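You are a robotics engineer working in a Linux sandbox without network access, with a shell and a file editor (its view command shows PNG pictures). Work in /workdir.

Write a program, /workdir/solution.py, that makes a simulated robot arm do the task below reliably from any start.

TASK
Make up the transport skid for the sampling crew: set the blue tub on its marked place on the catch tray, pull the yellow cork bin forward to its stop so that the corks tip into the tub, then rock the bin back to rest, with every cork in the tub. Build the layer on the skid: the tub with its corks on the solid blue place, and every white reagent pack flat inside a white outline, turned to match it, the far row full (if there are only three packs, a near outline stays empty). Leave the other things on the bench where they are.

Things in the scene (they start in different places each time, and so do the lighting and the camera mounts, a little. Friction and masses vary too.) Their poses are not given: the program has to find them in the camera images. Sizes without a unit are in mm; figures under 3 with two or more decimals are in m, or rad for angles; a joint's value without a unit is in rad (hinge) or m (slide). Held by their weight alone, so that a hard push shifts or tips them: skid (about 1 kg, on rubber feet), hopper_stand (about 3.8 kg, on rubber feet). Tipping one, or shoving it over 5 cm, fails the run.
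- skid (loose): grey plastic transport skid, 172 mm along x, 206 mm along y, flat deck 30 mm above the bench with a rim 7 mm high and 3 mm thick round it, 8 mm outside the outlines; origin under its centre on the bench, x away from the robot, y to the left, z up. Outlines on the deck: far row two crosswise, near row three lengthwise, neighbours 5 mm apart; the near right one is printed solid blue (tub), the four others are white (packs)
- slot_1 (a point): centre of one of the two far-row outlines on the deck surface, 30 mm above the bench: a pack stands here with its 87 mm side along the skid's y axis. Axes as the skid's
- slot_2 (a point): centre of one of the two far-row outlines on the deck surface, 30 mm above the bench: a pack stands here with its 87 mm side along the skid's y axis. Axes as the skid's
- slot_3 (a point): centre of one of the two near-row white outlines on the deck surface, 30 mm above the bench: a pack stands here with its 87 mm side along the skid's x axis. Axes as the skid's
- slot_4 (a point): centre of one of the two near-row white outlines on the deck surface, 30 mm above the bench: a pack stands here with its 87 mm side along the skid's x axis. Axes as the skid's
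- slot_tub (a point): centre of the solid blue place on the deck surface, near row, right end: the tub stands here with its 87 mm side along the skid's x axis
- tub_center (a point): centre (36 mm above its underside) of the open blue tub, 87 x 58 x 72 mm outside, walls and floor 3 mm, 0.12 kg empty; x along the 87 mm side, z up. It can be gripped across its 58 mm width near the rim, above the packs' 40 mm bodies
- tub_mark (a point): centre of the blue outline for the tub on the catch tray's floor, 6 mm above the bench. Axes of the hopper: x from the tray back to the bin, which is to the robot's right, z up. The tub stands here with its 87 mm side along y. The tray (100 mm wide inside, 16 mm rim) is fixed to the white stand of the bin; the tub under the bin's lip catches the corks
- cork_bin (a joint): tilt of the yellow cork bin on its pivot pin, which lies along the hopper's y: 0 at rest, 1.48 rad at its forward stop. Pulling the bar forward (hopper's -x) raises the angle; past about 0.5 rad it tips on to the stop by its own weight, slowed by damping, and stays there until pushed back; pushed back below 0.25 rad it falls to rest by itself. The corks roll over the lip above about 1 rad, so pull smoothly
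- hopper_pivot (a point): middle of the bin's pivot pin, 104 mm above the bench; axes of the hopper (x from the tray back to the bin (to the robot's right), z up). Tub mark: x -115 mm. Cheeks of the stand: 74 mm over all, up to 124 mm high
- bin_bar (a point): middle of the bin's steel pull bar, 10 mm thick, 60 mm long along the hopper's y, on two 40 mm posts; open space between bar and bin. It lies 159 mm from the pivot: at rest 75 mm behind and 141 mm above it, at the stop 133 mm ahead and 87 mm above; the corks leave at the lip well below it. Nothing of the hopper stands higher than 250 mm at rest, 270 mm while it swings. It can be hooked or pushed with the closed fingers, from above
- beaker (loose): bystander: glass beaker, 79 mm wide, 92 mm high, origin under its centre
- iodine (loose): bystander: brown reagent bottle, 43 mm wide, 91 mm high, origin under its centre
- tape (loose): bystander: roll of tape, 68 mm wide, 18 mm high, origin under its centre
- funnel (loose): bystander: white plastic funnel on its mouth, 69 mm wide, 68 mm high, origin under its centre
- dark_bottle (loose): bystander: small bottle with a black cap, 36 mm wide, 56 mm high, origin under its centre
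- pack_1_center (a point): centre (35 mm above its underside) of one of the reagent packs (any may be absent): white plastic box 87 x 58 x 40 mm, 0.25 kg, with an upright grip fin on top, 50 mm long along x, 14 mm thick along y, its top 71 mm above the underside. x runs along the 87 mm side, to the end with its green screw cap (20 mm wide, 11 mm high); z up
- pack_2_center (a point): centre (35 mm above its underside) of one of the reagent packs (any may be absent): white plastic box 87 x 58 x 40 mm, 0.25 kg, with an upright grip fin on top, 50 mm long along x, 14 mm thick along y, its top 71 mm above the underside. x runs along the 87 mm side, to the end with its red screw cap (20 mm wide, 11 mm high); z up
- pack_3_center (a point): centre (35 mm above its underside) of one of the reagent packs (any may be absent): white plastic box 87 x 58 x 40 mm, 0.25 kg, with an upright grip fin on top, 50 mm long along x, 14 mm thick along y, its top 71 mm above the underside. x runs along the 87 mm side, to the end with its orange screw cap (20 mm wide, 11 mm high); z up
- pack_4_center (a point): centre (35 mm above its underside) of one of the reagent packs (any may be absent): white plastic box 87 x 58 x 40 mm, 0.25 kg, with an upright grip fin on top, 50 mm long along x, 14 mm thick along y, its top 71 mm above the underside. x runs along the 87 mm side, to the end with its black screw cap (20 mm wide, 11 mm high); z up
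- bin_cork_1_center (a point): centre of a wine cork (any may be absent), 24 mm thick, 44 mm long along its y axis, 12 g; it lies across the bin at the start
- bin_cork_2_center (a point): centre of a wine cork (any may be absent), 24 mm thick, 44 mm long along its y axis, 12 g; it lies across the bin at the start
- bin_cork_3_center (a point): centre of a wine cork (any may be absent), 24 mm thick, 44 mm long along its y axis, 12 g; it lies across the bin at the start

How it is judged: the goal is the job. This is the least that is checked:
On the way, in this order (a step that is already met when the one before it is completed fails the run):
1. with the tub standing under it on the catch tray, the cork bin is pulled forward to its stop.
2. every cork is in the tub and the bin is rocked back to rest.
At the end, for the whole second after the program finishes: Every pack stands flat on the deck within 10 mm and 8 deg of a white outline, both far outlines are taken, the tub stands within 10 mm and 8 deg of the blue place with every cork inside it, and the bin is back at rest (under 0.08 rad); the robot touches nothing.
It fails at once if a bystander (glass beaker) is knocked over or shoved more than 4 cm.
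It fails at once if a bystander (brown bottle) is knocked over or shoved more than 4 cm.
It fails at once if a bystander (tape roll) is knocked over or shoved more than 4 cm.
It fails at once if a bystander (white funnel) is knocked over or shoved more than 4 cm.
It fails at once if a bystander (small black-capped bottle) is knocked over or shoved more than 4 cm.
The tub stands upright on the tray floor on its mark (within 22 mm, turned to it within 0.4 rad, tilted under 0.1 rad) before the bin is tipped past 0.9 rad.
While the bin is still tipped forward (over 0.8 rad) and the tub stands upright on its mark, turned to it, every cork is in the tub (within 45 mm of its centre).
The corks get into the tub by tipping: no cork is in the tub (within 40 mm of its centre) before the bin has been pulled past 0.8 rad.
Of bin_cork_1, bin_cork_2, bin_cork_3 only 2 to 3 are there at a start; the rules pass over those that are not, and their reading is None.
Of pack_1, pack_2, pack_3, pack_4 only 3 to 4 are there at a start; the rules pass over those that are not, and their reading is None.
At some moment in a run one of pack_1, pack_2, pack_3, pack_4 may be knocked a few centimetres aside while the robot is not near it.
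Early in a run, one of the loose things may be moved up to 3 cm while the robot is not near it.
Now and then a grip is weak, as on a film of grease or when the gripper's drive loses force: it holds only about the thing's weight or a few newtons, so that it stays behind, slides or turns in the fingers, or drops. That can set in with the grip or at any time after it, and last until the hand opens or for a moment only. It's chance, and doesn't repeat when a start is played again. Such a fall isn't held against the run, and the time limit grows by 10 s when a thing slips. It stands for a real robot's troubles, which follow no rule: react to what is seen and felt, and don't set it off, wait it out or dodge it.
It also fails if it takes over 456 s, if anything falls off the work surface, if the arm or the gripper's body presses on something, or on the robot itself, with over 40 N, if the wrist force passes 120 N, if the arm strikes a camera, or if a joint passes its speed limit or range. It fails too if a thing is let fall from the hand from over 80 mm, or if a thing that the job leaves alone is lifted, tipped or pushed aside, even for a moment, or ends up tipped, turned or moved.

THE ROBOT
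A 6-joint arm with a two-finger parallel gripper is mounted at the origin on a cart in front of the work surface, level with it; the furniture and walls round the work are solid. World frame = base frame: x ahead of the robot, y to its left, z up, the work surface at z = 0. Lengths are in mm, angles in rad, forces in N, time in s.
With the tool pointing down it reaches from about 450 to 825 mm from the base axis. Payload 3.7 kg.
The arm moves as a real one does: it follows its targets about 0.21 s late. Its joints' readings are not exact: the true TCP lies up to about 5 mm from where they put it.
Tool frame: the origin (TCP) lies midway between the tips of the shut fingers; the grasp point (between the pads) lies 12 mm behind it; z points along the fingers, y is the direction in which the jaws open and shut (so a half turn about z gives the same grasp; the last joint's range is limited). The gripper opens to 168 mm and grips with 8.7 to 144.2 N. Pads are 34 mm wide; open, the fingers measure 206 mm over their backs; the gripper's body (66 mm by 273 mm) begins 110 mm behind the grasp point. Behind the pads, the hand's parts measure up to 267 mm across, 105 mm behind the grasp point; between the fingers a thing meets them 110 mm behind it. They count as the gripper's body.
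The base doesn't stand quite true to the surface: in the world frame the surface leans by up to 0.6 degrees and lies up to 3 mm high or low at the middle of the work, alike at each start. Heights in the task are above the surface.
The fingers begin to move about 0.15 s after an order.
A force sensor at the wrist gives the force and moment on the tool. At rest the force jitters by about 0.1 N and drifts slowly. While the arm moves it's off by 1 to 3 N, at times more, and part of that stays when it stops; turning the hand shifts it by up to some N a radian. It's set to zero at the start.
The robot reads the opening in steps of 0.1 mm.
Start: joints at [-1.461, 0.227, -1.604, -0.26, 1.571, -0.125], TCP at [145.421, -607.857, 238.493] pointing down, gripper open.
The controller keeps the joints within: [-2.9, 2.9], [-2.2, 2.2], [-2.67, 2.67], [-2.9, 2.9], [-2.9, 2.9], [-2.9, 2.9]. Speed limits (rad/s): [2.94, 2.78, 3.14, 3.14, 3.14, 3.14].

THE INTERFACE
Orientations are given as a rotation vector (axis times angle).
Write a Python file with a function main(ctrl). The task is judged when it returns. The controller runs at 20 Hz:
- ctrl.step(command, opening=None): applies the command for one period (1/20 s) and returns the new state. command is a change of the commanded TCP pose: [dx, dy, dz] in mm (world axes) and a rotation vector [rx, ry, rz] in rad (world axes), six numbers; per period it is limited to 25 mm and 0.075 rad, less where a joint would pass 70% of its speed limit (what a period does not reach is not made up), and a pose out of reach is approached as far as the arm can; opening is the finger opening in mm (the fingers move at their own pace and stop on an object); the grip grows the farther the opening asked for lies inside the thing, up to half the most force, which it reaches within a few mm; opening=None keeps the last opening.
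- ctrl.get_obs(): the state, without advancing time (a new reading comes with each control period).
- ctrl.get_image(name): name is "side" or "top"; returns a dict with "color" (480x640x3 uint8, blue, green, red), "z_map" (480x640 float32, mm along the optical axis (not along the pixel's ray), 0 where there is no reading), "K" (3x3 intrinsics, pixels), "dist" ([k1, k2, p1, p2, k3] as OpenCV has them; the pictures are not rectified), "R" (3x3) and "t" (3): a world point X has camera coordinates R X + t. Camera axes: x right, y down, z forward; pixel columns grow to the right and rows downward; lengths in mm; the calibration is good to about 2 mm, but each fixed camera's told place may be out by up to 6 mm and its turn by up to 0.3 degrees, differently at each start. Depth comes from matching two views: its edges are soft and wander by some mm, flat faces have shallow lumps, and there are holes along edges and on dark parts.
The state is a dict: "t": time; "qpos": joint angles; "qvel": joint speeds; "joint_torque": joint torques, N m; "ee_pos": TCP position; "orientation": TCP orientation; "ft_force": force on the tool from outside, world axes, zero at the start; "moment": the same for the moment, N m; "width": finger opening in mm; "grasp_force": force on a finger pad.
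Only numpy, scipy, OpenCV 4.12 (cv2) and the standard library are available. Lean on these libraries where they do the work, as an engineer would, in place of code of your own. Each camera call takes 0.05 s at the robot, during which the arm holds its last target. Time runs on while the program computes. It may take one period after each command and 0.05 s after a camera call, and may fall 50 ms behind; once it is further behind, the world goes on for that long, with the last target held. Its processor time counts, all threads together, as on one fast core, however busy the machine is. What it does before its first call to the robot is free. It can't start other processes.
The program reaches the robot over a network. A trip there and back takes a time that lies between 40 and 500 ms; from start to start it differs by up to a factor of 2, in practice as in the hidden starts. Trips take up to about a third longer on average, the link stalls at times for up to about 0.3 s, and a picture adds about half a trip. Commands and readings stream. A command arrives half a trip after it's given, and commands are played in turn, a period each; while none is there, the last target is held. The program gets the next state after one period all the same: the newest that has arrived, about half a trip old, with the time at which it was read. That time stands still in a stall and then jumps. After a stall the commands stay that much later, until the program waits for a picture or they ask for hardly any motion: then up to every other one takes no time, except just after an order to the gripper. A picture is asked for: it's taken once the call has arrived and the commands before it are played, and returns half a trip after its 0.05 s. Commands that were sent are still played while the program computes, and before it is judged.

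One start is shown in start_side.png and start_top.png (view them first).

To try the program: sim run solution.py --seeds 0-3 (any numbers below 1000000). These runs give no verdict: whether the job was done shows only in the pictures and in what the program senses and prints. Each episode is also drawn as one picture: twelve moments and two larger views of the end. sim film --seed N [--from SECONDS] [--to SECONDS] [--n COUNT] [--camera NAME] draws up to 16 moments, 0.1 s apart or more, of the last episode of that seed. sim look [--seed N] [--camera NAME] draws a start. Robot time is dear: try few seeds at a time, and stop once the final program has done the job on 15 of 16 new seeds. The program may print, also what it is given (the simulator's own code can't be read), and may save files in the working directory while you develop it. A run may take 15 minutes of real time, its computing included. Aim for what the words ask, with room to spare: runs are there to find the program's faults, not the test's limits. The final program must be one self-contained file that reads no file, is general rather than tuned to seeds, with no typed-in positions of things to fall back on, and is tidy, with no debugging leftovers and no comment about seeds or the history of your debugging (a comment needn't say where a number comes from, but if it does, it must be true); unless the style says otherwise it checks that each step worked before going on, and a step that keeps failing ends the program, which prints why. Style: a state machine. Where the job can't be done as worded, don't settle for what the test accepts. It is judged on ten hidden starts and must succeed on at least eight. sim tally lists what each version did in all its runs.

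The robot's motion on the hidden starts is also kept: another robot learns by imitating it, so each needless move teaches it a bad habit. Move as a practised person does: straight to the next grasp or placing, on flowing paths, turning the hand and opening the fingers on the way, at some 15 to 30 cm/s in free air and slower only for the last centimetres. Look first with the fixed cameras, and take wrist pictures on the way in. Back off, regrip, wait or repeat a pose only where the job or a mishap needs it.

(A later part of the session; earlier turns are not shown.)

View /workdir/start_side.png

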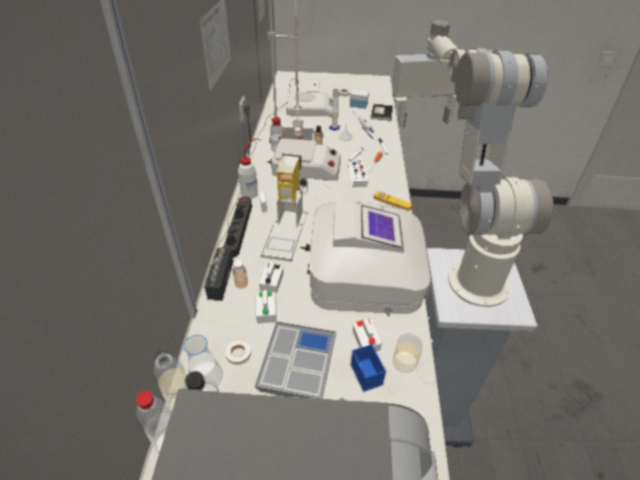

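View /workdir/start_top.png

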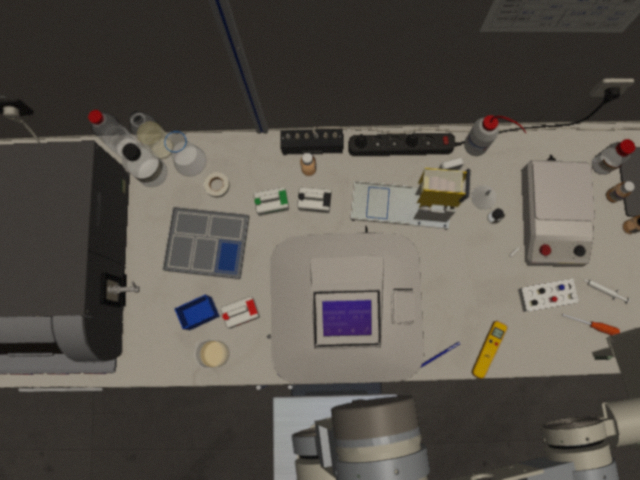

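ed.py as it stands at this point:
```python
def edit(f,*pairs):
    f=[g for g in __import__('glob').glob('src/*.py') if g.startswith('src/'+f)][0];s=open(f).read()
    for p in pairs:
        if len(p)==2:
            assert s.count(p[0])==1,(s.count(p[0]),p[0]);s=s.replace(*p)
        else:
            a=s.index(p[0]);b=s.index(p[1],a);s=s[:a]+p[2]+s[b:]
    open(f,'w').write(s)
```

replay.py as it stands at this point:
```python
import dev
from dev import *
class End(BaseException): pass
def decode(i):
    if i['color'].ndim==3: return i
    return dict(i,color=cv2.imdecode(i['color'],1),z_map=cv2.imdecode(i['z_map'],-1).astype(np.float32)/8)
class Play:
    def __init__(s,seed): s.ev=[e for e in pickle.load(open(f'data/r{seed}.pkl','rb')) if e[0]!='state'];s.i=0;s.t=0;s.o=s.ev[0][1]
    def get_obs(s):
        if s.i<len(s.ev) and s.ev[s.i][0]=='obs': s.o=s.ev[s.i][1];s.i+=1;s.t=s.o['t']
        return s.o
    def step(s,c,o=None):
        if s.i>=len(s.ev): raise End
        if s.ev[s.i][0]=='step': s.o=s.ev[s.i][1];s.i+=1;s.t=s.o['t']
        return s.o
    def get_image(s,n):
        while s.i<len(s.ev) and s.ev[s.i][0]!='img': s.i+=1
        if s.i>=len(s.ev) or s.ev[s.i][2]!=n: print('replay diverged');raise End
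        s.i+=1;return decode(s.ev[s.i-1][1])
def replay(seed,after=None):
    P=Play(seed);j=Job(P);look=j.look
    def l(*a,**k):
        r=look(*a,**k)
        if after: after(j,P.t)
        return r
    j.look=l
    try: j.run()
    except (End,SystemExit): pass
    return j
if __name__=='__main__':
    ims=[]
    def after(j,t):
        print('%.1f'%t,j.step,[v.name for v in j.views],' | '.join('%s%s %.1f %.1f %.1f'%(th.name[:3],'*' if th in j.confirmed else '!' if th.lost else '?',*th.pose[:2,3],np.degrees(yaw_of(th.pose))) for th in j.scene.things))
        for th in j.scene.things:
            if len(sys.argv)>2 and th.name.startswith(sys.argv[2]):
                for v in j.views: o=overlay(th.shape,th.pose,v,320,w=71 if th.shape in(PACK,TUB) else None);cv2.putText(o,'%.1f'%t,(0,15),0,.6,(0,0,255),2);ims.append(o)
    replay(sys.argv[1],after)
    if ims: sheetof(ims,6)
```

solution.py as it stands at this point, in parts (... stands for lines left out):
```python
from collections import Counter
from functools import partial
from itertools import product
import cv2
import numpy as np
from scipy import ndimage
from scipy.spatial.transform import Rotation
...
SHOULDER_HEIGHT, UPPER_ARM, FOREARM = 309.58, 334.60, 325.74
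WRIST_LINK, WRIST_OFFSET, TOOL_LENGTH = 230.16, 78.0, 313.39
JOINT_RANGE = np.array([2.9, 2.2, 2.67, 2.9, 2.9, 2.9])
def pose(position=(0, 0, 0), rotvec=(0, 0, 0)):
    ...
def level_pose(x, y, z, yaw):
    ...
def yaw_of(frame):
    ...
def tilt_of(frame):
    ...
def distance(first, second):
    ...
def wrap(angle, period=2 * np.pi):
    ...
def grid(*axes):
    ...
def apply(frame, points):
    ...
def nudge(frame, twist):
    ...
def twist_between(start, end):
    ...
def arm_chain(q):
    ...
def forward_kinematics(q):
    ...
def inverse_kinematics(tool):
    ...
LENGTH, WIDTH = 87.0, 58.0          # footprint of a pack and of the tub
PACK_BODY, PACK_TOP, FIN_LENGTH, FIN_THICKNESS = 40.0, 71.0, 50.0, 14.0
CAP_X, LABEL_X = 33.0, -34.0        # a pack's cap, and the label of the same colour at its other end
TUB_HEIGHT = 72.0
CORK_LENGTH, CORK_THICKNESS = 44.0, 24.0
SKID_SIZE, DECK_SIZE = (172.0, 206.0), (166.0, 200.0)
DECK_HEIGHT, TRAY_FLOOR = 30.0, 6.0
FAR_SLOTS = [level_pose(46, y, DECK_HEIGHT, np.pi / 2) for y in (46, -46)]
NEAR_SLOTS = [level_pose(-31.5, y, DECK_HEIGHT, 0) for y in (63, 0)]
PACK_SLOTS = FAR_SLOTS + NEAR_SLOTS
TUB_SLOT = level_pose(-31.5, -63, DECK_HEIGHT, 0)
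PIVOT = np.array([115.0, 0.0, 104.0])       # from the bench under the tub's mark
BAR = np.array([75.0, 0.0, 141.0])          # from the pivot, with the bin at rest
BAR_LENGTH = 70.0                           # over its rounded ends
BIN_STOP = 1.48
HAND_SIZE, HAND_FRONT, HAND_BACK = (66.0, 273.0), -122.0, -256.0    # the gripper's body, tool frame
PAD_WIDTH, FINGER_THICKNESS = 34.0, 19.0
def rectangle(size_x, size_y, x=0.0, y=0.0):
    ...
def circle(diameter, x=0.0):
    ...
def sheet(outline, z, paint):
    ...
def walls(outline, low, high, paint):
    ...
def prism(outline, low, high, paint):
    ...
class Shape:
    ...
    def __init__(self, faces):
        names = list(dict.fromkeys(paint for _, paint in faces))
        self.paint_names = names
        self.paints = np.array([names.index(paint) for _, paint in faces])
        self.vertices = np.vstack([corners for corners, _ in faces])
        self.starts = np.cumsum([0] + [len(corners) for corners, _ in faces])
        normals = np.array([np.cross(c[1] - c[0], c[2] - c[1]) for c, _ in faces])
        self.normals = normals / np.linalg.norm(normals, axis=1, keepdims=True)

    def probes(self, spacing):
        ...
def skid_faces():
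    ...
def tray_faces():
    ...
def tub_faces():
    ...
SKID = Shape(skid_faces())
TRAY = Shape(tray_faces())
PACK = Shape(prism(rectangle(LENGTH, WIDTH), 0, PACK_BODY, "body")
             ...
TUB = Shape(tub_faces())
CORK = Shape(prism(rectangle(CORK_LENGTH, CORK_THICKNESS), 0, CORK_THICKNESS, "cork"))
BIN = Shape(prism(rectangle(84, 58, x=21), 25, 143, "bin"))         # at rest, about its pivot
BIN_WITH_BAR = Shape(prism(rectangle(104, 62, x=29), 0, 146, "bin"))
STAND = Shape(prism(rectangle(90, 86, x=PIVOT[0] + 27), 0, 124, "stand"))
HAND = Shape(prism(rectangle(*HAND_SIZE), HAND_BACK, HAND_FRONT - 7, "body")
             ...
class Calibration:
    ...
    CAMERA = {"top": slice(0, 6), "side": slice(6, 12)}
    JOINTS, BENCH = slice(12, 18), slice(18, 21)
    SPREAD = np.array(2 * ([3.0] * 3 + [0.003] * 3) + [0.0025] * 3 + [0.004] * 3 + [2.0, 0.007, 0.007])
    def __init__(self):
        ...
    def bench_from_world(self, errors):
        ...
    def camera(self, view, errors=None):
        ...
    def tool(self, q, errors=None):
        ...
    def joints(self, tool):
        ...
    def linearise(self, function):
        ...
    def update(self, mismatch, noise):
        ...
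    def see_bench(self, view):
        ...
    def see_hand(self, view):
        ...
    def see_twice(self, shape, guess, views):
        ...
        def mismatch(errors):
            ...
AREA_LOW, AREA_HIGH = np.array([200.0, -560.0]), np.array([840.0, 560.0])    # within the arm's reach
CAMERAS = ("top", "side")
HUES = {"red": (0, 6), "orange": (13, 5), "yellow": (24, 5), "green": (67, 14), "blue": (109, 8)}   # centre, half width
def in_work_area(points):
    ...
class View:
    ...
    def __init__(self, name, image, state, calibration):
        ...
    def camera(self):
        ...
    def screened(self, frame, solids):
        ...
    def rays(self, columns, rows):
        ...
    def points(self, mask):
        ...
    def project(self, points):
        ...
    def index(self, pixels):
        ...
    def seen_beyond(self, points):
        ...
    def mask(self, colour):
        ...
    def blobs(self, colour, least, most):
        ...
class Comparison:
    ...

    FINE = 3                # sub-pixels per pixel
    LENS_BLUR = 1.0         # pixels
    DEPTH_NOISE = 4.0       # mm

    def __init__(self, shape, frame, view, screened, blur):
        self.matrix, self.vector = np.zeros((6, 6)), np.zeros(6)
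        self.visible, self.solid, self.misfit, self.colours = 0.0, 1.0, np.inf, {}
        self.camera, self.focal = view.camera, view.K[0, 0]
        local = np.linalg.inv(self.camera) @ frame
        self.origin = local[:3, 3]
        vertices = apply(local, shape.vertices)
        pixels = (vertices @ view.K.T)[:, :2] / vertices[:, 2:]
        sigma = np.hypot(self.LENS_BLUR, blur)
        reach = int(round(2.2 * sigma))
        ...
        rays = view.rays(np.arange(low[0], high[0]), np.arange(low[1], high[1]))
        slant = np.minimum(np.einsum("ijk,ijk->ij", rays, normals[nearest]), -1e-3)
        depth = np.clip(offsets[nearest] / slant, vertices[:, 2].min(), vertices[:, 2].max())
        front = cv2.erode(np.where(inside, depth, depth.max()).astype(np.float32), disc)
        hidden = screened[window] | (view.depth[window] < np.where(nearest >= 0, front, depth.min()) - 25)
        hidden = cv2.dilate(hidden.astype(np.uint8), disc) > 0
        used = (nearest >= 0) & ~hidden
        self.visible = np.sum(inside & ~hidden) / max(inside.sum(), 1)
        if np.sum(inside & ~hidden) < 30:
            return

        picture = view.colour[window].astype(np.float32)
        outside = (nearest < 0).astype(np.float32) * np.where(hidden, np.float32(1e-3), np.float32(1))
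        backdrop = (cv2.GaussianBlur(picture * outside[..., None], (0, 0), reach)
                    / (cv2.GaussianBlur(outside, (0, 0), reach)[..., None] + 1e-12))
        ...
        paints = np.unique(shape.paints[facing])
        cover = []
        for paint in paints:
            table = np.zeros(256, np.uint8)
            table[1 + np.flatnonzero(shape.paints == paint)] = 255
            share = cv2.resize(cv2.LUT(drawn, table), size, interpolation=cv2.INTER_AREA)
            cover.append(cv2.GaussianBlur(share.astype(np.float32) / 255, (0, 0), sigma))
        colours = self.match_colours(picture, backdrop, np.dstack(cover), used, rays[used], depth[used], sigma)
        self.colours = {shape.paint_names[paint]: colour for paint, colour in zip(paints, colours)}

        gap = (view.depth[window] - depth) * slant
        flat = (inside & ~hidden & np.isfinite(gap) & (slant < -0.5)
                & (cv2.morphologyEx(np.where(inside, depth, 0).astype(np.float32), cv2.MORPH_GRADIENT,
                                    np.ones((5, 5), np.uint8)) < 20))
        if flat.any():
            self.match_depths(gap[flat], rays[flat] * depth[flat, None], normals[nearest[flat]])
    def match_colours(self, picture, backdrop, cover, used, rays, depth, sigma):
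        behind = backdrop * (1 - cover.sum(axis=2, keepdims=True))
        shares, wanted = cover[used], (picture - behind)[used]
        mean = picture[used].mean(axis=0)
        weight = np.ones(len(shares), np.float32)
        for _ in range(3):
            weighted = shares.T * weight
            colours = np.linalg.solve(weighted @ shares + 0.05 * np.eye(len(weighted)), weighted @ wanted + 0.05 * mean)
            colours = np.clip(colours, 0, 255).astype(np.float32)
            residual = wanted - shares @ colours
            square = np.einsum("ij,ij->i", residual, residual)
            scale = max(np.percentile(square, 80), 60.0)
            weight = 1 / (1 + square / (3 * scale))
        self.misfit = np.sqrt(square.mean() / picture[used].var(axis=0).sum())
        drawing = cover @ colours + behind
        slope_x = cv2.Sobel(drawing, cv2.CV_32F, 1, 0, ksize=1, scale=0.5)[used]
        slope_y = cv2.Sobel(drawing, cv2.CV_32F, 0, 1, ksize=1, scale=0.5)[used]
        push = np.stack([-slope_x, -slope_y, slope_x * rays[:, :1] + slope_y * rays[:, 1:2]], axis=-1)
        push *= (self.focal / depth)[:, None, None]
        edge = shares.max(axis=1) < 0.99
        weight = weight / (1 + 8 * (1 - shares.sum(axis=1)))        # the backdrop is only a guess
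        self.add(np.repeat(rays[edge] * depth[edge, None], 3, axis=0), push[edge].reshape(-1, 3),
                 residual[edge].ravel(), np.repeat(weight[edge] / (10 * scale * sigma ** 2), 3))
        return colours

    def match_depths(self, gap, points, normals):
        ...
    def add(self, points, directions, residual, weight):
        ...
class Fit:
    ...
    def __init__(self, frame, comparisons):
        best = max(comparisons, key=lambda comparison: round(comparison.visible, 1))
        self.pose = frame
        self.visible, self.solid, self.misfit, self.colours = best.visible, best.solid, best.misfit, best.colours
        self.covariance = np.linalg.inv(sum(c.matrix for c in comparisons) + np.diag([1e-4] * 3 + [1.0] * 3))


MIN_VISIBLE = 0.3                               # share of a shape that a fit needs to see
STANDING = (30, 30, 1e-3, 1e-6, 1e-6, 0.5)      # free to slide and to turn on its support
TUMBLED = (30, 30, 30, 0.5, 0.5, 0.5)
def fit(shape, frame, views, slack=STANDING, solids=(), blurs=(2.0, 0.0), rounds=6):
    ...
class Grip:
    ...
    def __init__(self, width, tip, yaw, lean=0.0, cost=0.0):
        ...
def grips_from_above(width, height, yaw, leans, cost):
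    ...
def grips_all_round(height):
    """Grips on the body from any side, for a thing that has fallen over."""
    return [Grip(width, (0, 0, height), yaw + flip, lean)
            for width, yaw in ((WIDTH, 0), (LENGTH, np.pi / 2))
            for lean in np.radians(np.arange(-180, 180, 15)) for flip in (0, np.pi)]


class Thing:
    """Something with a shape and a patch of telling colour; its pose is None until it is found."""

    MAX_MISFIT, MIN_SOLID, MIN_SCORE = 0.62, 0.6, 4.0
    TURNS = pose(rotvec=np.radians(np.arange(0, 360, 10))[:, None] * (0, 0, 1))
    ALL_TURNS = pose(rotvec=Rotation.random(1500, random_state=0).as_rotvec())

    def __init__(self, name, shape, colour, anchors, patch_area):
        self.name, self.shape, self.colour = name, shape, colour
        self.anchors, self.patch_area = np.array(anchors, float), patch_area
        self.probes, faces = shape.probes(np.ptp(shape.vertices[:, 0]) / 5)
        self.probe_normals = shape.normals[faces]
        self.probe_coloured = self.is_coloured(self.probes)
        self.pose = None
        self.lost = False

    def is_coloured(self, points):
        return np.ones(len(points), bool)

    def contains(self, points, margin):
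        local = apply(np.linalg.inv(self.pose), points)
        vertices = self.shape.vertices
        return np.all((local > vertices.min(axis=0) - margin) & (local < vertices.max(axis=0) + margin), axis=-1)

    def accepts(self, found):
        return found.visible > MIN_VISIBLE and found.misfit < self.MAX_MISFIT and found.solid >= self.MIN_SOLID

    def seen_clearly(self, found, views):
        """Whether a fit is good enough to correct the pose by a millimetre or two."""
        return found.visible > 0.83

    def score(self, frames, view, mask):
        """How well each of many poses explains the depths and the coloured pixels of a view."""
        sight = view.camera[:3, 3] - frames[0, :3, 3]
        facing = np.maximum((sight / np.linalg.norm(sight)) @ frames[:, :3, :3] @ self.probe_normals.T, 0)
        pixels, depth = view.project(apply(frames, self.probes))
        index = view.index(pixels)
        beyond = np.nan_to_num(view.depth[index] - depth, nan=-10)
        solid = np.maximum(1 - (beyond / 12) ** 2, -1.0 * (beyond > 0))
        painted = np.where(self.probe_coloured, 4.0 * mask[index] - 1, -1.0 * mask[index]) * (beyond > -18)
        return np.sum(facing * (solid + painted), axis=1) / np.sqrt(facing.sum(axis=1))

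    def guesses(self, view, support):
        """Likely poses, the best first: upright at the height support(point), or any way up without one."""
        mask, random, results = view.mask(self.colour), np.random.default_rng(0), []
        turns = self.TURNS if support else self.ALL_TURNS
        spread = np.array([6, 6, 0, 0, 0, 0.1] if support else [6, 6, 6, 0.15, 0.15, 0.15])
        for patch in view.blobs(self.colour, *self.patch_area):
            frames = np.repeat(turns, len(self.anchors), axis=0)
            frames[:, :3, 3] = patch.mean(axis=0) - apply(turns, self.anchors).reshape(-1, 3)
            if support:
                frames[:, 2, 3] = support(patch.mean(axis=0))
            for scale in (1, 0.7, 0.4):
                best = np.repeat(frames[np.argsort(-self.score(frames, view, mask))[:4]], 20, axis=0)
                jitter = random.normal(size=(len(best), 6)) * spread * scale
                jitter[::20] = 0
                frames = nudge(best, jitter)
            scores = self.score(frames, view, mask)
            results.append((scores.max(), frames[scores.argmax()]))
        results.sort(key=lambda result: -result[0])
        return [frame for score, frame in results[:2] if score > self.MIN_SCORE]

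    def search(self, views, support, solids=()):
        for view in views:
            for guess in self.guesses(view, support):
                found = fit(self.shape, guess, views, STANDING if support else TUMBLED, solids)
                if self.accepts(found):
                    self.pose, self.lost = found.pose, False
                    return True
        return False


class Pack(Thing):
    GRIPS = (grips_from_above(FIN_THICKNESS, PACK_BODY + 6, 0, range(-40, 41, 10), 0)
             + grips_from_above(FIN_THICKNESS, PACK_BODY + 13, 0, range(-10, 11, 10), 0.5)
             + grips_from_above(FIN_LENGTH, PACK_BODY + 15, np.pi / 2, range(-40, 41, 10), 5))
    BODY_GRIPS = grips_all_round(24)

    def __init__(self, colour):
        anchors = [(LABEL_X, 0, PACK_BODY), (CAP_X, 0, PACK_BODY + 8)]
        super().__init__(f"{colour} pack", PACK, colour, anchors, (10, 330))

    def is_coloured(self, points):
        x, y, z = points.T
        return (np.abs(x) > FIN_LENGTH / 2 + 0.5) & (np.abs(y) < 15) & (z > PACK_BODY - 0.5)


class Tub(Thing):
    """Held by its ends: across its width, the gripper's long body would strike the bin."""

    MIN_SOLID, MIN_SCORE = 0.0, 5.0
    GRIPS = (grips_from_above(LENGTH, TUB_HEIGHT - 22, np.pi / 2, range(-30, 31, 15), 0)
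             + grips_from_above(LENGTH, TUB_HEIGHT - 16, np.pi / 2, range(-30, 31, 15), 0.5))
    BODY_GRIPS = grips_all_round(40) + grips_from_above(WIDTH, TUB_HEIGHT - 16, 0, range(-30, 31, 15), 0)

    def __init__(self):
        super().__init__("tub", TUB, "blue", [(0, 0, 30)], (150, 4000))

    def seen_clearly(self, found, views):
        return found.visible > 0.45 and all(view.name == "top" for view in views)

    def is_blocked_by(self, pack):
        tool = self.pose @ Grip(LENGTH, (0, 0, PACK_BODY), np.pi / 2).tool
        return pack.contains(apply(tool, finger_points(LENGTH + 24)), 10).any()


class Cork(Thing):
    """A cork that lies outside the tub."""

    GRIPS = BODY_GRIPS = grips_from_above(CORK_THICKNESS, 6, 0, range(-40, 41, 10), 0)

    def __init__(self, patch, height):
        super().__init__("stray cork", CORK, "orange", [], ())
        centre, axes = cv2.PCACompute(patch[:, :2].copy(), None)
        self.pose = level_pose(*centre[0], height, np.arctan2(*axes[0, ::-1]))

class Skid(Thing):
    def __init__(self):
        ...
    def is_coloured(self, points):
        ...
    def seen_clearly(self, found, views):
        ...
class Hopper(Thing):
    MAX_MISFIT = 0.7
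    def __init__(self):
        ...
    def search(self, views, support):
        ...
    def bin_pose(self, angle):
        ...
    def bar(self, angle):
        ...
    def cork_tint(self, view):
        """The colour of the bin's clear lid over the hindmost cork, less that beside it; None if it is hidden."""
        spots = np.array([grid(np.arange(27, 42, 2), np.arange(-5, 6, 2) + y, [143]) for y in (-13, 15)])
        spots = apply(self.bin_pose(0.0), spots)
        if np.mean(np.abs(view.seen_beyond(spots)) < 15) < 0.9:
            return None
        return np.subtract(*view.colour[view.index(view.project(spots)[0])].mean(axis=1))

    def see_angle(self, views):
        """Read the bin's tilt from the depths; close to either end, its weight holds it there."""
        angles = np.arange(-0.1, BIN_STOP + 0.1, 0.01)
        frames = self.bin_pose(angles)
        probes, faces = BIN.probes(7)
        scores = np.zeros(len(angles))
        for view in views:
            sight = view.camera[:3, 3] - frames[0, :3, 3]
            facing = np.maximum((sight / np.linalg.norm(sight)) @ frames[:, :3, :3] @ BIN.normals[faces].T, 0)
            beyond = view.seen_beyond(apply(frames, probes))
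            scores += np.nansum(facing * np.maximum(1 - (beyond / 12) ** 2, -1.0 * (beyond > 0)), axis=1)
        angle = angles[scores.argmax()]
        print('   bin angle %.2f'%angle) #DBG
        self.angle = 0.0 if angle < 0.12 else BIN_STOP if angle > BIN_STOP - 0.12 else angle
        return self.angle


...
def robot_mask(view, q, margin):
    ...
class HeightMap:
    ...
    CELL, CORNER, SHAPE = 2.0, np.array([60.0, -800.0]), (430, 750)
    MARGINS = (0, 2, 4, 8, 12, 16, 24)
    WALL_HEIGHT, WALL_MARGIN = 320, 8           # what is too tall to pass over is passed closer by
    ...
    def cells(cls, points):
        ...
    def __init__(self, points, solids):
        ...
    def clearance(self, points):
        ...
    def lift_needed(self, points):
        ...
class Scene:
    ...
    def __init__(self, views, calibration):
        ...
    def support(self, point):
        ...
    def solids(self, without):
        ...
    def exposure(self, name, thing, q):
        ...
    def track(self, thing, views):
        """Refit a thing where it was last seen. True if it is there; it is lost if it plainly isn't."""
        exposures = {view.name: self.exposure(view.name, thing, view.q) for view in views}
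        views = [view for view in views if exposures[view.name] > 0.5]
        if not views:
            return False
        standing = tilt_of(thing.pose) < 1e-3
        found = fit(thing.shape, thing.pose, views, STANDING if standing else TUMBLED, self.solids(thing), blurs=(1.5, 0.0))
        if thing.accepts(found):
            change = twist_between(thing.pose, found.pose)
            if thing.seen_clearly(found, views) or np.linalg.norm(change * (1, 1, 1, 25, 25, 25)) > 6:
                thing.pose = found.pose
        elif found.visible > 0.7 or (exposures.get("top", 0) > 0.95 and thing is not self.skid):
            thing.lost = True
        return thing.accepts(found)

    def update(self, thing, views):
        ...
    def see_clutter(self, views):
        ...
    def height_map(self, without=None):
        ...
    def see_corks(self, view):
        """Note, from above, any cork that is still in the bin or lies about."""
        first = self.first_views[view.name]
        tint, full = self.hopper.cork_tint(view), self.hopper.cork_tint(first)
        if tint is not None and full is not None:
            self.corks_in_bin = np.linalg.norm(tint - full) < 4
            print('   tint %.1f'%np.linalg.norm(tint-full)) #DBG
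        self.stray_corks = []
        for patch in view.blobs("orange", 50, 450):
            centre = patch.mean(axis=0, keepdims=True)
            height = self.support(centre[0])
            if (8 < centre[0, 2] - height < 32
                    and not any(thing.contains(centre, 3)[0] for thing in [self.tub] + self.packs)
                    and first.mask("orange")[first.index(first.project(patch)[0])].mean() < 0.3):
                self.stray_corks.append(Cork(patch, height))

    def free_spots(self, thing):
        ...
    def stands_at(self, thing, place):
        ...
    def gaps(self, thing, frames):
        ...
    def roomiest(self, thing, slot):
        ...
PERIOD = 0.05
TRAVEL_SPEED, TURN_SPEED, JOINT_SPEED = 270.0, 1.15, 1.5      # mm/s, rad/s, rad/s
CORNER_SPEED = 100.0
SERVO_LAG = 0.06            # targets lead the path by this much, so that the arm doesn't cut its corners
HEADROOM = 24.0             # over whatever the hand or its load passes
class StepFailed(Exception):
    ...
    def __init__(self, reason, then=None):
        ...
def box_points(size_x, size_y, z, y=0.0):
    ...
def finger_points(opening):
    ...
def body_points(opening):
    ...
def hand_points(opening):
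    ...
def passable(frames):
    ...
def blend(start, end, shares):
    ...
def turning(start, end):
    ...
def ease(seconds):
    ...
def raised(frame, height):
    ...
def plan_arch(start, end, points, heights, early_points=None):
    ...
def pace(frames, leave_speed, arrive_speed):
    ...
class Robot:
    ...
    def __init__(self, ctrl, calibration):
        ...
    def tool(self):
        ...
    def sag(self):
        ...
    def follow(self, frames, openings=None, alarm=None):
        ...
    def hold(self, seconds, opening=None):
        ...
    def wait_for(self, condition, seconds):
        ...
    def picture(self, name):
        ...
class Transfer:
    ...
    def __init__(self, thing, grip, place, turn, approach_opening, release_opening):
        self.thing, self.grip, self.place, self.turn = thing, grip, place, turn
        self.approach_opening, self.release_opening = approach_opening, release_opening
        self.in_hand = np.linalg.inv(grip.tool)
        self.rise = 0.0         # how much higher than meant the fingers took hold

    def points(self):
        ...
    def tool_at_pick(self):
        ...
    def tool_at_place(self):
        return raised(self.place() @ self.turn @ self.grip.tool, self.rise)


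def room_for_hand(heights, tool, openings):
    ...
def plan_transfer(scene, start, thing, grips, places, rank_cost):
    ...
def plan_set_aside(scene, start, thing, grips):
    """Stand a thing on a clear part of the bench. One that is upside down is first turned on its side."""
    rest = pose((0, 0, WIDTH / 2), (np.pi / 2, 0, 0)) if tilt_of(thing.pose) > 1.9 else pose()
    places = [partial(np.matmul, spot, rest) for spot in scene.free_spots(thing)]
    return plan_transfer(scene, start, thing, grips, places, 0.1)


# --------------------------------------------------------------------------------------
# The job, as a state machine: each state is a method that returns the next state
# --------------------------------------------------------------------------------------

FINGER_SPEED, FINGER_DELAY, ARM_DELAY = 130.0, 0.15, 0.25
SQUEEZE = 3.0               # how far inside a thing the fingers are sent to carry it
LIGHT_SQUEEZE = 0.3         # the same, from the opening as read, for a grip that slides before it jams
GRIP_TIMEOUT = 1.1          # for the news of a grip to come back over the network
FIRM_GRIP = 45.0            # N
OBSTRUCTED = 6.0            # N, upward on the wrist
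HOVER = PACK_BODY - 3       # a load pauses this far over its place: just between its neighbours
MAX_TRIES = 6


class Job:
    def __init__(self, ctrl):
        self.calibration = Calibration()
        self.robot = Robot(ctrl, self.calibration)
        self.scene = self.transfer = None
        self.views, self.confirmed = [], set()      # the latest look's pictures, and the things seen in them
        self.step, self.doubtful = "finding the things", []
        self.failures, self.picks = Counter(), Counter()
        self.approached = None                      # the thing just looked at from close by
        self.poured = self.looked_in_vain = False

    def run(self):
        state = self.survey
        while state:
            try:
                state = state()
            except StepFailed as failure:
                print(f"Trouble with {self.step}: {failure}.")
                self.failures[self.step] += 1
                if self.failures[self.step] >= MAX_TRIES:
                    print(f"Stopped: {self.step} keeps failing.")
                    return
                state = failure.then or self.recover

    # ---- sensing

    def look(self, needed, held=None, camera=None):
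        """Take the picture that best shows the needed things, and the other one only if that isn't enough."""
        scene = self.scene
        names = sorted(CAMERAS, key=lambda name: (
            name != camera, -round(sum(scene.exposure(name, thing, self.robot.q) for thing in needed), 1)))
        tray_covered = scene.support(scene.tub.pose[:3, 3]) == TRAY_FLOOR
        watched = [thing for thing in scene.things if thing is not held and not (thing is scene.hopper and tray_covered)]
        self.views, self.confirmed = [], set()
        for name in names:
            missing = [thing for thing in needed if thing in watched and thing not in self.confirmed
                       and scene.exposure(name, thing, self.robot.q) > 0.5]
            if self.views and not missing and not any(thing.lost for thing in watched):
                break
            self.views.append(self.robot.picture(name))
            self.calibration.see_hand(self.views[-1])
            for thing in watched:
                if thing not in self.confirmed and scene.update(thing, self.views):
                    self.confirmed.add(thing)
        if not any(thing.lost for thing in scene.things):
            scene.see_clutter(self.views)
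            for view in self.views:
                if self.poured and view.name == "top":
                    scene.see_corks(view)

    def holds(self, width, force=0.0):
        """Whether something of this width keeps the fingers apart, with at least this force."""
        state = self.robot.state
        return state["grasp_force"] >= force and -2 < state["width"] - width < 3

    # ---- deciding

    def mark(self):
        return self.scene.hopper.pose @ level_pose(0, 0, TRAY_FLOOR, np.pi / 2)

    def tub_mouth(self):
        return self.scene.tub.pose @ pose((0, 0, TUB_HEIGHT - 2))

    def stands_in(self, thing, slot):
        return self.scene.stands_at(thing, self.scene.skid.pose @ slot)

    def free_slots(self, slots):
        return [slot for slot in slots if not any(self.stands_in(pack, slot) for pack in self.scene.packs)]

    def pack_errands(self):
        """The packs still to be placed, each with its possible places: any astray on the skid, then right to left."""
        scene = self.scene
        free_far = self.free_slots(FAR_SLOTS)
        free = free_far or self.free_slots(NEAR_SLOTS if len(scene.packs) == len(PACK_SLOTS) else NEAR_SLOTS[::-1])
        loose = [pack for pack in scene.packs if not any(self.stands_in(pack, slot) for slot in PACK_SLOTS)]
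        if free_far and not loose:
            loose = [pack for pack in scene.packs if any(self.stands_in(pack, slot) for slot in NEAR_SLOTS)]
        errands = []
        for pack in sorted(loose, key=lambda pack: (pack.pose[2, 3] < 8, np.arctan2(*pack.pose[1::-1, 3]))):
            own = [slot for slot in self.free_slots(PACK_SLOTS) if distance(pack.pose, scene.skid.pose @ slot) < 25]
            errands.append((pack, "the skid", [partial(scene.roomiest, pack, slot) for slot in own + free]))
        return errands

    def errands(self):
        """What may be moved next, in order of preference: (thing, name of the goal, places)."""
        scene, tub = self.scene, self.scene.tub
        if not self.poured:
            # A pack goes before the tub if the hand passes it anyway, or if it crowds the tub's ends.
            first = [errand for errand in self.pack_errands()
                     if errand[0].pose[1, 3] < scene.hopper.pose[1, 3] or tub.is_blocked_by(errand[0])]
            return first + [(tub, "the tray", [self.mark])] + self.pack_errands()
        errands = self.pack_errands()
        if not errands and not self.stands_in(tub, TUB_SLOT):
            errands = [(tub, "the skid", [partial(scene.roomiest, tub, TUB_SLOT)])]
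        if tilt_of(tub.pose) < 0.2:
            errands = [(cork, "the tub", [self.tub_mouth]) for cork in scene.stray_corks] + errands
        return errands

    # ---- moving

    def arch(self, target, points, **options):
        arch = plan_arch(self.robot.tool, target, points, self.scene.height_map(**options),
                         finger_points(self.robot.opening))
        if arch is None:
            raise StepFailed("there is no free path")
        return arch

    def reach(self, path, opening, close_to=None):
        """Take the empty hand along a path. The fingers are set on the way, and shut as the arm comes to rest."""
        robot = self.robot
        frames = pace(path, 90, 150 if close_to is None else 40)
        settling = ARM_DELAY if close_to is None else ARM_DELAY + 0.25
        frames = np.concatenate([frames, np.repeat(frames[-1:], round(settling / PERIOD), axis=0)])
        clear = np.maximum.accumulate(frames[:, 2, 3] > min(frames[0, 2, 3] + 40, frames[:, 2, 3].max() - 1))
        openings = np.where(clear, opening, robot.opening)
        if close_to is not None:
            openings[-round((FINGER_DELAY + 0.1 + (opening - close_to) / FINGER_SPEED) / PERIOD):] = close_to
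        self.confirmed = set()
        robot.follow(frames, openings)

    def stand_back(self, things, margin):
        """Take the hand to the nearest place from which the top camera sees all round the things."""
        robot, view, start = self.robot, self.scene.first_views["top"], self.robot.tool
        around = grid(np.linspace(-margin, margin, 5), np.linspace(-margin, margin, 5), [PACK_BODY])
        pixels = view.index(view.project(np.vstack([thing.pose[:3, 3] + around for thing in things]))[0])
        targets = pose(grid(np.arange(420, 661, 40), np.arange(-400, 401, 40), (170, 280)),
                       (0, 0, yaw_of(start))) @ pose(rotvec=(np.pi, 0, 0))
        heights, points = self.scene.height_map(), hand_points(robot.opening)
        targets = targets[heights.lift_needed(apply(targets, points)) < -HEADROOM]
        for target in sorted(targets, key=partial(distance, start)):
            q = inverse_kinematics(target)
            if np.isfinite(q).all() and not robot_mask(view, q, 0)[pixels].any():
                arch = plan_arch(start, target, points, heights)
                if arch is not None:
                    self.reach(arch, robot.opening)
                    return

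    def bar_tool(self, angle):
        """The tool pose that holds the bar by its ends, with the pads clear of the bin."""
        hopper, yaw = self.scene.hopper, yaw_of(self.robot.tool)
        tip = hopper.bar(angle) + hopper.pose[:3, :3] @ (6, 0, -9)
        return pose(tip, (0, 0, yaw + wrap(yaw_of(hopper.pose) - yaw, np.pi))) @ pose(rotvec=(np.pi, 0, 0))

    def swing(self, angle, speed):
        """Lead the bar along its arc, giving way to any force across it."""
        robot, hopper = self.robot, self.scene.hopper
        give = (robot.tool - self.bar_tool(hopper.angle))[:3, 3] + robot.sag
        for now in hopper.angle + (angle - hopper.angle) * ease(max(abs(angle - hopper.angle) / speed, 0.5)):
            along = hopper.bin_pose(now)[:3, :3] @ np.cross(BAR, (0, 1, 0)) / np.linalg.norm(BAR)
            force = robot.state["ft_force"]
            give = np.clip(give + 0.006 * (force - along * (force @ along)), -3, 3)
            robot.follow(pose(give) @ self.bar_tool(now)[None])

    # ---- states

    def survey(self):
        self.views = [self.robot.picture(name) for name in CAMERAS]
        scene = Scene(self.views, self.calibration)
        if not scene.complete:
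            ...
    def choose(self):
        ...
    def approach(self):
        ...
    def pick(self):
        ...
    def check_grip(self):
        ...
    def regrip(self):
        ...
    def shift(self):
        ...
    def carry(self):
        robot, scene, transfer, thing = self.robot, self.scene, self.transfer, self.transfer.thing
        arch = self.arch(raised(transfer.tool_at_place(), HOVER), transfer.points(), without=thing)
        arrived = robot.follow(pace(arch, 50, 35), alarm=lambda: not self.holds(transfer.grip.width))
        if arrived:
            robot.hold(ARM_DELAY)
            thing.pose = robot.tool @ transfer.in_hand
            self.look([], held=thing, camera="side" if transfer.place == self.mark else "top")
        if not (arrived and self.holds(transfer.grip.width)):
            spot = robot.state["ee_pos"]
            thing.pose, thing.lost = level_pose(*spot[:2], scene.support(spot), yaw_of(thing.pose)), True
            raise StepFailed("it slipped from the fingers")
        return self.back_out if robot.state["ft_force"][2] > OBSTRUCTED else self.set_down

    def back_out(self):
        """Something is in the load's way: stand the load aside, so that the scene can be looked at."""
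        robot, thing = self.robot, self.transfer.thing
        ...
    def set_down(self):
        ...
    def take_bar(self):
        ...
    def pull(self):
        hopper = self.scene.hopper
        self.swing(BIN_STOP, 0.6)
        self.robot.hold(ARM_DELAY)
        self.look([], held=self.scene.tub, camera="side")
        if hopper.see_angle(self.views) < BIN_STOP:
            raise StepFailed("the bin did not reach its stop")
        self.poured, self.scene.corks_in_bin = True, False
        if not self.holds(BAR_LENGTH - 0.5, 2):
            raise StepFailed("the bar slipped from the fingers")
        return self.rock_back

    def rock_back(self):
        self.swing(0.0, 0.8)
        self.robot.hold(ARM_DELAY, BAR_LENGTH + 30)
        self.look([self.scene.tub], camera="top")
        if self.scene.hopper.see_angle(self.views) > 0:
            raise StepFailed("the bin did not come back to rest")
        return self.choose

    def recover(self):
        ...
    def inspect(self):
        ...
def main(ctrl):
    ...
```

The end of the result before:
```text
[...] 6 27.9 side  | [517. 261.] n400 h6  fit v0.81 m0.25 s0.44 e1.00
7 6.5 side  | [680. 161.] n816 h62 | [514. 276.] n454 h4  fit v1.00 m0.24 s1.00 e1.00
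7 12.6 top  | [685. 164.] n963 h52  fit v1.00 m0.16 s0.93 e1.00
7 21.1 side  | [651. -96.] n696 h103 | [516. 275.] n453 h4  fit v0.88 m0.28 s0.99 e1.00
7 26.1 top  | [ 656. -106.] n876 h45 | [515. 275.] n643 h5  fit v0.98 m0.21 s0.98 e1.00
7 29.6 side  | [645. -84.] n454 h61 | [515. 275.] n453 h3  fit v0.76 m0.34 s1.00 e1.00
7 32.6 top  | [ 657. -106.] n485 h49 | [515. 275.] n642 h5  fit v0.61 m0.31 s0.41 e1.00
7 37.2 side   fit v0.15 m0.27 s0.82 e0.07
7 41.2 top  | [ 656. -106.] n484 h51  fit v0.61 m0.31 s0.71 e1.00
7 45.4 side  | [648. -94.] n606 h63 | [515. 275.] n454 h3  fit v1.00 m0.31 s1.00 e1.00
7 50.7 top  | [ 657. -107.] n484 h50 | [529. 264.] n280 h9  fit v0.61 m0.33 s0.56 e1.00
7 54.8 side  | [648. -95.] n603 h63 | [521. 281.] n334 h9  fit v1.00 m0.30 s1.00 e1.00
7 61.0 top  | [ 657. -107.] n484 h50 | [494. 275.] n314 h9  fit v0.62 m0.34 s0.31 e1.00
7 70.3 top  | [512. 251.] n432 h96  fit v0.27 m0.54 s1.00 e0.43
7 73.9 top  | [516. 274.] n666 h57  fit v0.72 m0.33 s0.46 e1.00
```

```bash
cd /workdir && cat > e1.py <<'E'
from ed import edit
edit('b',("        self.paint_names = names\n",""))
edit('c',
("        self.visible, self.solid, self.misfit, self.colours = 0.0, 1.0, np.inf, {}\n",
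 "        self.visible, self.solid, self.misfit = 0.0, 1.0, np.inf\n        self.view, self.pixels = view, np.zeros(view.depth.shape, bool)\n"),
("        self.visible = np.sum(inside & ~hidden) / max(inside.sum(), 1)\n",
 "        self.pixels[window] = inside & ~hidden\n        self.visible = np.sum(inside & ~hidden) / max(inside.sum(), 1)\n"),
("        colours = self.match_colours(","        self.match_colours("),
("        self.colours = {shape.paint_names[paint]: colour for paint, colour in zip(paints, colours)}\n",""),
("        return colours\n",""),
("        self.pose = frame\n        self.visible, self.solid, self.misfit, self.colours = best.visible, best.solid, best.misfit, best.colours\n",
 "        self.pose, self.view, self.pixels = frame, best.view, best.pixels\n        self.visible, self.solid, self.misfit = best.visible, best.solid, best.misfit\n"))
edit('d',
('''    def seen_clearly(self, found, views):
        """Whether a fit is good enough to correct the pose by a millimetre or two."""
        return found.visible > 0.83
''','''    def seen_clearly(self, found):
        """Whether a fit is good enough to correct the pose by a millimetre or two."""
        return found.visible > self.CLEAR_SHARE[found.view.name]
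'''),
("    MAX_MISFIT, MIN_SOLID, MIN_SCORE = 0.62, 0.6, 4.0\n","    MAX_MISFIT, MIN_SOLID, MIN_SCORE = 0.62, 0.6, 4.0\n    CLEAR_SHARE = {\"top\": 0.65, \"side\": 0.83}\n"),
("    MIN_SOLID, MIN_SCORE = 0.0, 5.0\n","    MIN_SOLID, MIN_SCORE = 0.0, 5.0\n    CLEAR_SHARE = {\"top\": 0.45, \"side\": 1.0}\n"),
('''    def seen_clearly(self, found, views):
        return found.visible > 0.45 and all(view.name == "top" for view in views)
''','''    def accepts(self, found):
        """It must be blue and have walls, unlike its printed place on the skid."""
        blue = found.view.points(found.pixels & found.view.mask(self.colour))
        base = apply(found.pose, self.shape.vertices)[:, 2].min()
        return (super().accepts(found) and len(blue) > 0.25 * found.pixels.sum()
                and np.sum(blue[:, 2] > base + 28) > 0.08 * np.isfinite(blue[:, 2]).sum())
'''),
("    def seen_clearly(self, found, views):\n        return found.visible > 0.6 or","    def seen_clearly(self, found):\n        return found.visible > 0.6 or"),
("    GRIPS = BODY_GRIPS = grips_from_above(CORK_THICKNESS, 6, 0, range(-40, 41, 10), 0)\n",
 "    GRIPS = BODY_GRIPS = (grips_from_above(CORK_THICKNESS, 6, 0, range(-40, 41, 10), 0)\n                          + grips_from_above(CORK_LENGTH, 11, np.pi / 2, range(-40, 41, 10), 1))\n"),
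("< 15) < 0.9:","< 15) < 0.75:"),
("        print('   bin angle %.2f'%angle) #DBG\n",""))
edit('e',("thing.seen_clearly(found, views)","thing.seen_clearly(found)"),
("            print('   tint %.1f'%np.linalg.norm(tint-full)) #DBG\n",""))
edit('g',
("        self.rise = 0.0         # how much higher than meant the fingers took hold\n",
 "        self.rise = 0.0         # how much higher than meant the fingers took hold\n        self.slide = 0.0        # how far along the pads the load sits from where it was meant to\n"),
("        return raised(self.place() @ self.turn @ self.grip.tool, self.rise)","        return raised(self.place() @ self.turn @ self.grip.tool @ pose((-self.slide, 0, 0)), self.rise)"),
("MAX_TRIES = 6\n","CATCH_AHEAD = 4.0           # the tub stands this much ahead of its mark's centre, as the last cork flies far\nSWING_SPEED, POUR_SPEED = 1.0, 0.25         # rad/s\nPOURING = (0.8, 1.15)       # the bin's tilts at which the corks roll out\nMAX_TRIES = 6\n"),
("level_pose(0, 0, TRAY_FLOOR, np.pi / 2)","level_pose(-CATCH_AHEAD, 0, TRAY_FLOOR, np.pi / 2)"),
("    def swing(self, angle, speed):","    # ---- states",'''    def swing(self, end):
        """Lead the bar along its arc in a light grip, giving way to any force across it."""
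        robot, hopper = self.robot, self.scene.hopper
        angle, opening = hopper.angle, robot.state["width"] - LIGHT_SQUEEZE
        give = (robot.tool - self.bar_tool(angle))[:3, 3] + robot.sag
        while abs(end - angle) > 1e-6:
            speed = min(SWING_SPEED, 0.1 + 5 * abs(angle - hopper.angle), 0.08 + 4 * abs(end - angle))
            if end > angle:
                speed = min(speed, POUR_SPEED + 4 * abs(angle - np.clip(angle, *POURING)))
            angle += np.clip(end - angle, -speed * PERIOD, speed * PERIOD)
            along = hopper.bin_pose(angle)[:3, :3] @ np.cross(BAR, (0, 1, 0)) / np.linalg.norm(BAR)
            force = robot.state["ft_force"]
            give = np.clip(give + 0.006 * (force - along * (force @ along)), -3, 3)
            robot.follow(pose(give - along * (give @ along)) @ self.bar_tool(angle)[None], [opening])

'''),
("self.swing(BIN_STOP, 0.6)","self.swing(BIN_STOP)"),("self.swing(0.0, 0.8)","self.swing(0.0)"),
("""            raise StepFailed("it slipped from the fingers")
""","""            raise StepFailed("it slipped from the fingers")
        if transfer.place == self.mark:
            found = fit(thing.shape, thing.pose, self.views, slack=(10, 10, 2, 0.01, 0.01, 0.01))
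            if thing.accepts(found) and found.visible > 0.6:
                transfer.slide = (found.pose - thing.pose)[:3, 3] @ robot.tool[:3, 0]
"""))
E
python3 e1.py; cat > t24.py <<'E'
from replay import *
import io,contextlib
for seed in sys.argv[1:]:
    with contextlib.redirect_stdout(io.StringIO()): j=replay(seed)
    ev=pickle.load(open(f'data/r{seed}.pkl','rb'));H=j.scene.hopper
    st=None;last=0
    print('seed',seed)
    for e in ev:
        if e[0]=='state': st=e[1]
        elif e[0] in('step','obs') and st in('pull','rock_back') and e[1]['t']>last+.28:
            last=e[1]['t']
            p=apply(np.linalg.inv(H.pose),[j.calibration.tool(np.array(e[1]['qpos']))[:3,3]])[0]-(6,0,-9)-PIVOT
            print('%.2f ang %.3f r %.1f y %.1f F %s g %.0f w %.1f'%(e[1]['t'],np.arctan2(75,141)-np.arctan2(p[0],p[2]),np.hypot(p[0],p[2]),p[1],(e[1]['ft_force']@H.pose[:3,:3]).round(),e[1]['grasp_force'],e[1]['width']))
E
python3 t24.py 5 7; python3 replay.py 6 | cut -c1-170|head -5;python3 replay.py 7 | cut -c1-220|tail -8; python3 replay.py 4 | cut -c1-220|tail -4
```

```text
seed 5
26.66 ang 0.004 r 161.3 y -0.5 F [-1. -5.  5.] g 37 w 68.9
26.94 ang 0.004 r 161.3 y -0.5 F [-1. -5.  5.] g 37 w 68.9
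27.26 ang 0.008 r 161.3 y -0.9 F [3. 2. 0.] g 37 w 68.9
27.55 ang 0.092 r 161.6 y -1.0 F [ 2.  4. -4.] g 37 w 68.9
27.85 ang 0.267 r 161.8 y -0.8 F [ 2. -0. -8.] g 37 w 68.9
28.15 ang 0.501 r 162.1 y -0.7 F [ 3. -2. -3.] g 37 w 68.9
28.43 ang 0.747 r 161.9 y -0.4 F [ 2. -5.  3.] g 38 w 68.9
28.76 ang 1.030 r 161.8 y -0.3 F [ 1. -6.  4.] g 41 w 68.9
29.06 ang 1.255 r 161.3 y -0.4 F [-1.  2.  1.] g 45 w 69.1
29.35 ang 1.399 r 160.7 y -0.6 F [0. 8. 0.] g 47 w 69.1
29.92 ang 1.445 r 160.4 y 0.0 F [  4. -15.  32.] g 48 w 69.1
30.21 ang 1.445 r 160.4 y 0.0 F [  5. -15.  32.] g 48 w 69.1
30.49 ang 1.445 r 160.4 y 0.0 F [  4. -14.  30.] g 48 w 69.1
30.81 ang 1.396 r 160.6 y -0.6 F [-3. 10. -5.] g 48 w 69.1
31.10 ang 1.185 r 160.5 y -1.2 F [-2.  7. -5.] g 44 w 69.1
31.38 ang 0.877 r 160.9 y -0.7 F [-3. -0. -0.] g 39 w 68.9
31.71 ang 0.478 r 162.0 y -0.5 F [-1. -5. -1.] g 37 w 68.9
32.03 ang 0.160 r 162.9 y -0.7 F [ 0. -5.  1.] g 36 w 68.9
32.67 ang 0.003 r 164.7 y 0.2 F [1. 0. 0.] g 0 w 99.1
seed 7
26.21 ang 0.004 r 160.8 y 0.1 F [ -4. -10.   8.] g 37 w 68.9
26.51 ang 0.004 r 160.8 y 0.1 F [ -4. -11.   8.] g 37 w 68.9
26.85 ang 0.004 r 160.8 y -0.0 F [-3. -8.  9.] g 37 w 68.9
27.16 ang 0.052 r 161.0 y -0.5 F [ 1.  0. -5.] g 37 w 68.9
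27.44 ang 0.196 r 161.2 y -0.8 F [ 0.  1. -9.] g 37 w 68.9
27.75 ang 0.418 r 161.6 y -1.0 F [ 2. -0. -6.] g 37 w 68.9
28.04 ang 0.670 r 161.7 y -0.7 F [ 1. -7.  2.] g 37 w 68.9
28.34 ang 0.937 r 161.5 y -0.7 F [ 0. -8.  4.] g 40 w 68.9
28.66 ang 1.185 r 161.3 y -0.9 F [ 2. -6. -0.] g 43 w 69.1
29.64 ang 1.448 r 160.6 y -0.3 F [ -1. -20.  35.] g 47 w 69.1
29.97 ang 1.448 r 160.6 y -0.3 F [ -1. -20.  35.] g 47 w 69.1
30.26 ang 1.448 r 160.6 y -0.3 F [ -1. -20.  35.] g 47 w 69.1
30.57 ang 1.426 r 160.8 y -0.9 F [-4.  3. -1.] g 47 w 69.1
30.86 ang 1.252 r 160.8 y -1.5 F [-1.  7. -5.] g 44 w 69.1
31.21 ang 0.878 r 161.7 y -1.4 F [-1.  4. -6.] g 38 w 68.9
31.49 ang 0.529 r 162.4 y -0.8 F [-3. -2.  2.] g 36 w 68.8
31.82 ang 0.197 r 162.8 y -0.8 F [0. 3. 4.] g 35 w 68.8
32.58 ang 0.003 r 163.0 y -1.3 F [ 0. -1. -0.] g 0 w 99.9
3.9 taking the tub to the tray ['top'] ski* 550.8 320.7 -2.6 | hop* 675.5 -115.4 -99.6 | tub* 527.7 -330.2 92.1 | gre* 360.8 348.3 85.9 | red* 682.9 167.1 112.2 | ora* 66
Trouble with taking the tub to the tray: it slipped from the fingers.
9.3 taking the tub to the tray ['side', 'top'] ski* 550.3 319.2 -2.7 | hop* 674.7 -114.9 -99.6 | tub! 525.7 -323.8 92.1 | gre* 360.5 348.2 86.4 | red* 681.5 166.3 111.6 |
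replay diverged
41.2 taking the red pack to the skid ['top'] ski? 552.7 334.3 -5.6 | hop? 649.7 -105.5 -93.7 | tub* 649.6 -103.8 176.7 | gre* 366.8 350.8 90.1 | red? 602.9 375.6 84.4 | bla? 366.5 234.1 110.6
45.4 taking the black pack to the skid ['side'] ski* 552.7 334.1 -5.7 | hop? 649.7 -105.5 -93.7 | tub* 649.6 -103.8 176.7 | gre* 367.1 350.5 90.2 | red* 602.3 374.8 85.5 | bla* 366.5 234.1 110.6
50.7 taking the black pack to the skid ['top'] ski? 552.7 334.1 -5.7 | hop? 649.7 -105.5 -93.7 | tub* 649.7 -104.2 176.6 | gre* 366.7 348.8 90.5 | red? 602.3 374.8 85.5 | bla? 593.9 283.3 84.3
54.8 taking the green pack to the skid ['side'] ski* 552.7 334.1 -5.7 | hop? 649.7 -105.5 -93.7 | tub* 649.7 -104.2 176.6 | gre* 367.1 350.6 90.2 | red* 602.3 374.6 85.7 | bla* 593.9 283.3 84.3
61.0 taking the green pack to the skid ['top'] ski? 552.7 334.1 -5.7 | hop? 649.7 -105.5 -93.7 | tub* 649.4 -104.3 176.6 | gre? 521.4 337.3 174.3 | red? 602.3 374.6 85.7 | bla? 593.9 283.3 84.3
70.3 taking the tub to the skid ['top'] ski? 552.7 334.1 -5.7 | hop* 649.7 -106.3 -93.8 | tub? 515.2 274.6 174.3 | gre? 521.4 337.3 174.3 | red? 602.3 374.6 85.7 | bla? 593.9 283.3 84.3
73.9 checking the layer ['top'] ski? 552.7 334.1 -5.7 | hop* 649.9 -106.2 -93.8 | tub* 515.4 273.8 174.4 | gre* 521.6 336.9 175.4 | red* 602.4 373.5 84.7 | bla* 593.7 280.6 84.3
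The skid is made up.
11.3 taking the tub to the tray ['side'] ski* 558.5 321.9 -8.8 | hop? 669.4 -126.0 -102.0 | tub? 670.2 -122.1 168.0 | gre* 367.4 232.7 74.4 | red* 658.9 59.2 94.6 | ora* 665.7 160.2 100.9 | bla* 366.1 347.8 104.4
16.1 tipping the bin ['top'] ski* 559.1 321.7 -8.8 | hop? 669.4 -126.0 -102.0 | tub* 666.7 -131.6 168.5 | gre* 368.1 231.5 74.1 | red* 659.4 60.3 94.7 | ora* 667.0 159.7 100.0 | bla* 368.1 346.9 105.0
Trouble with tipping the bin: the tub is not on its mark.
replay diverged
```

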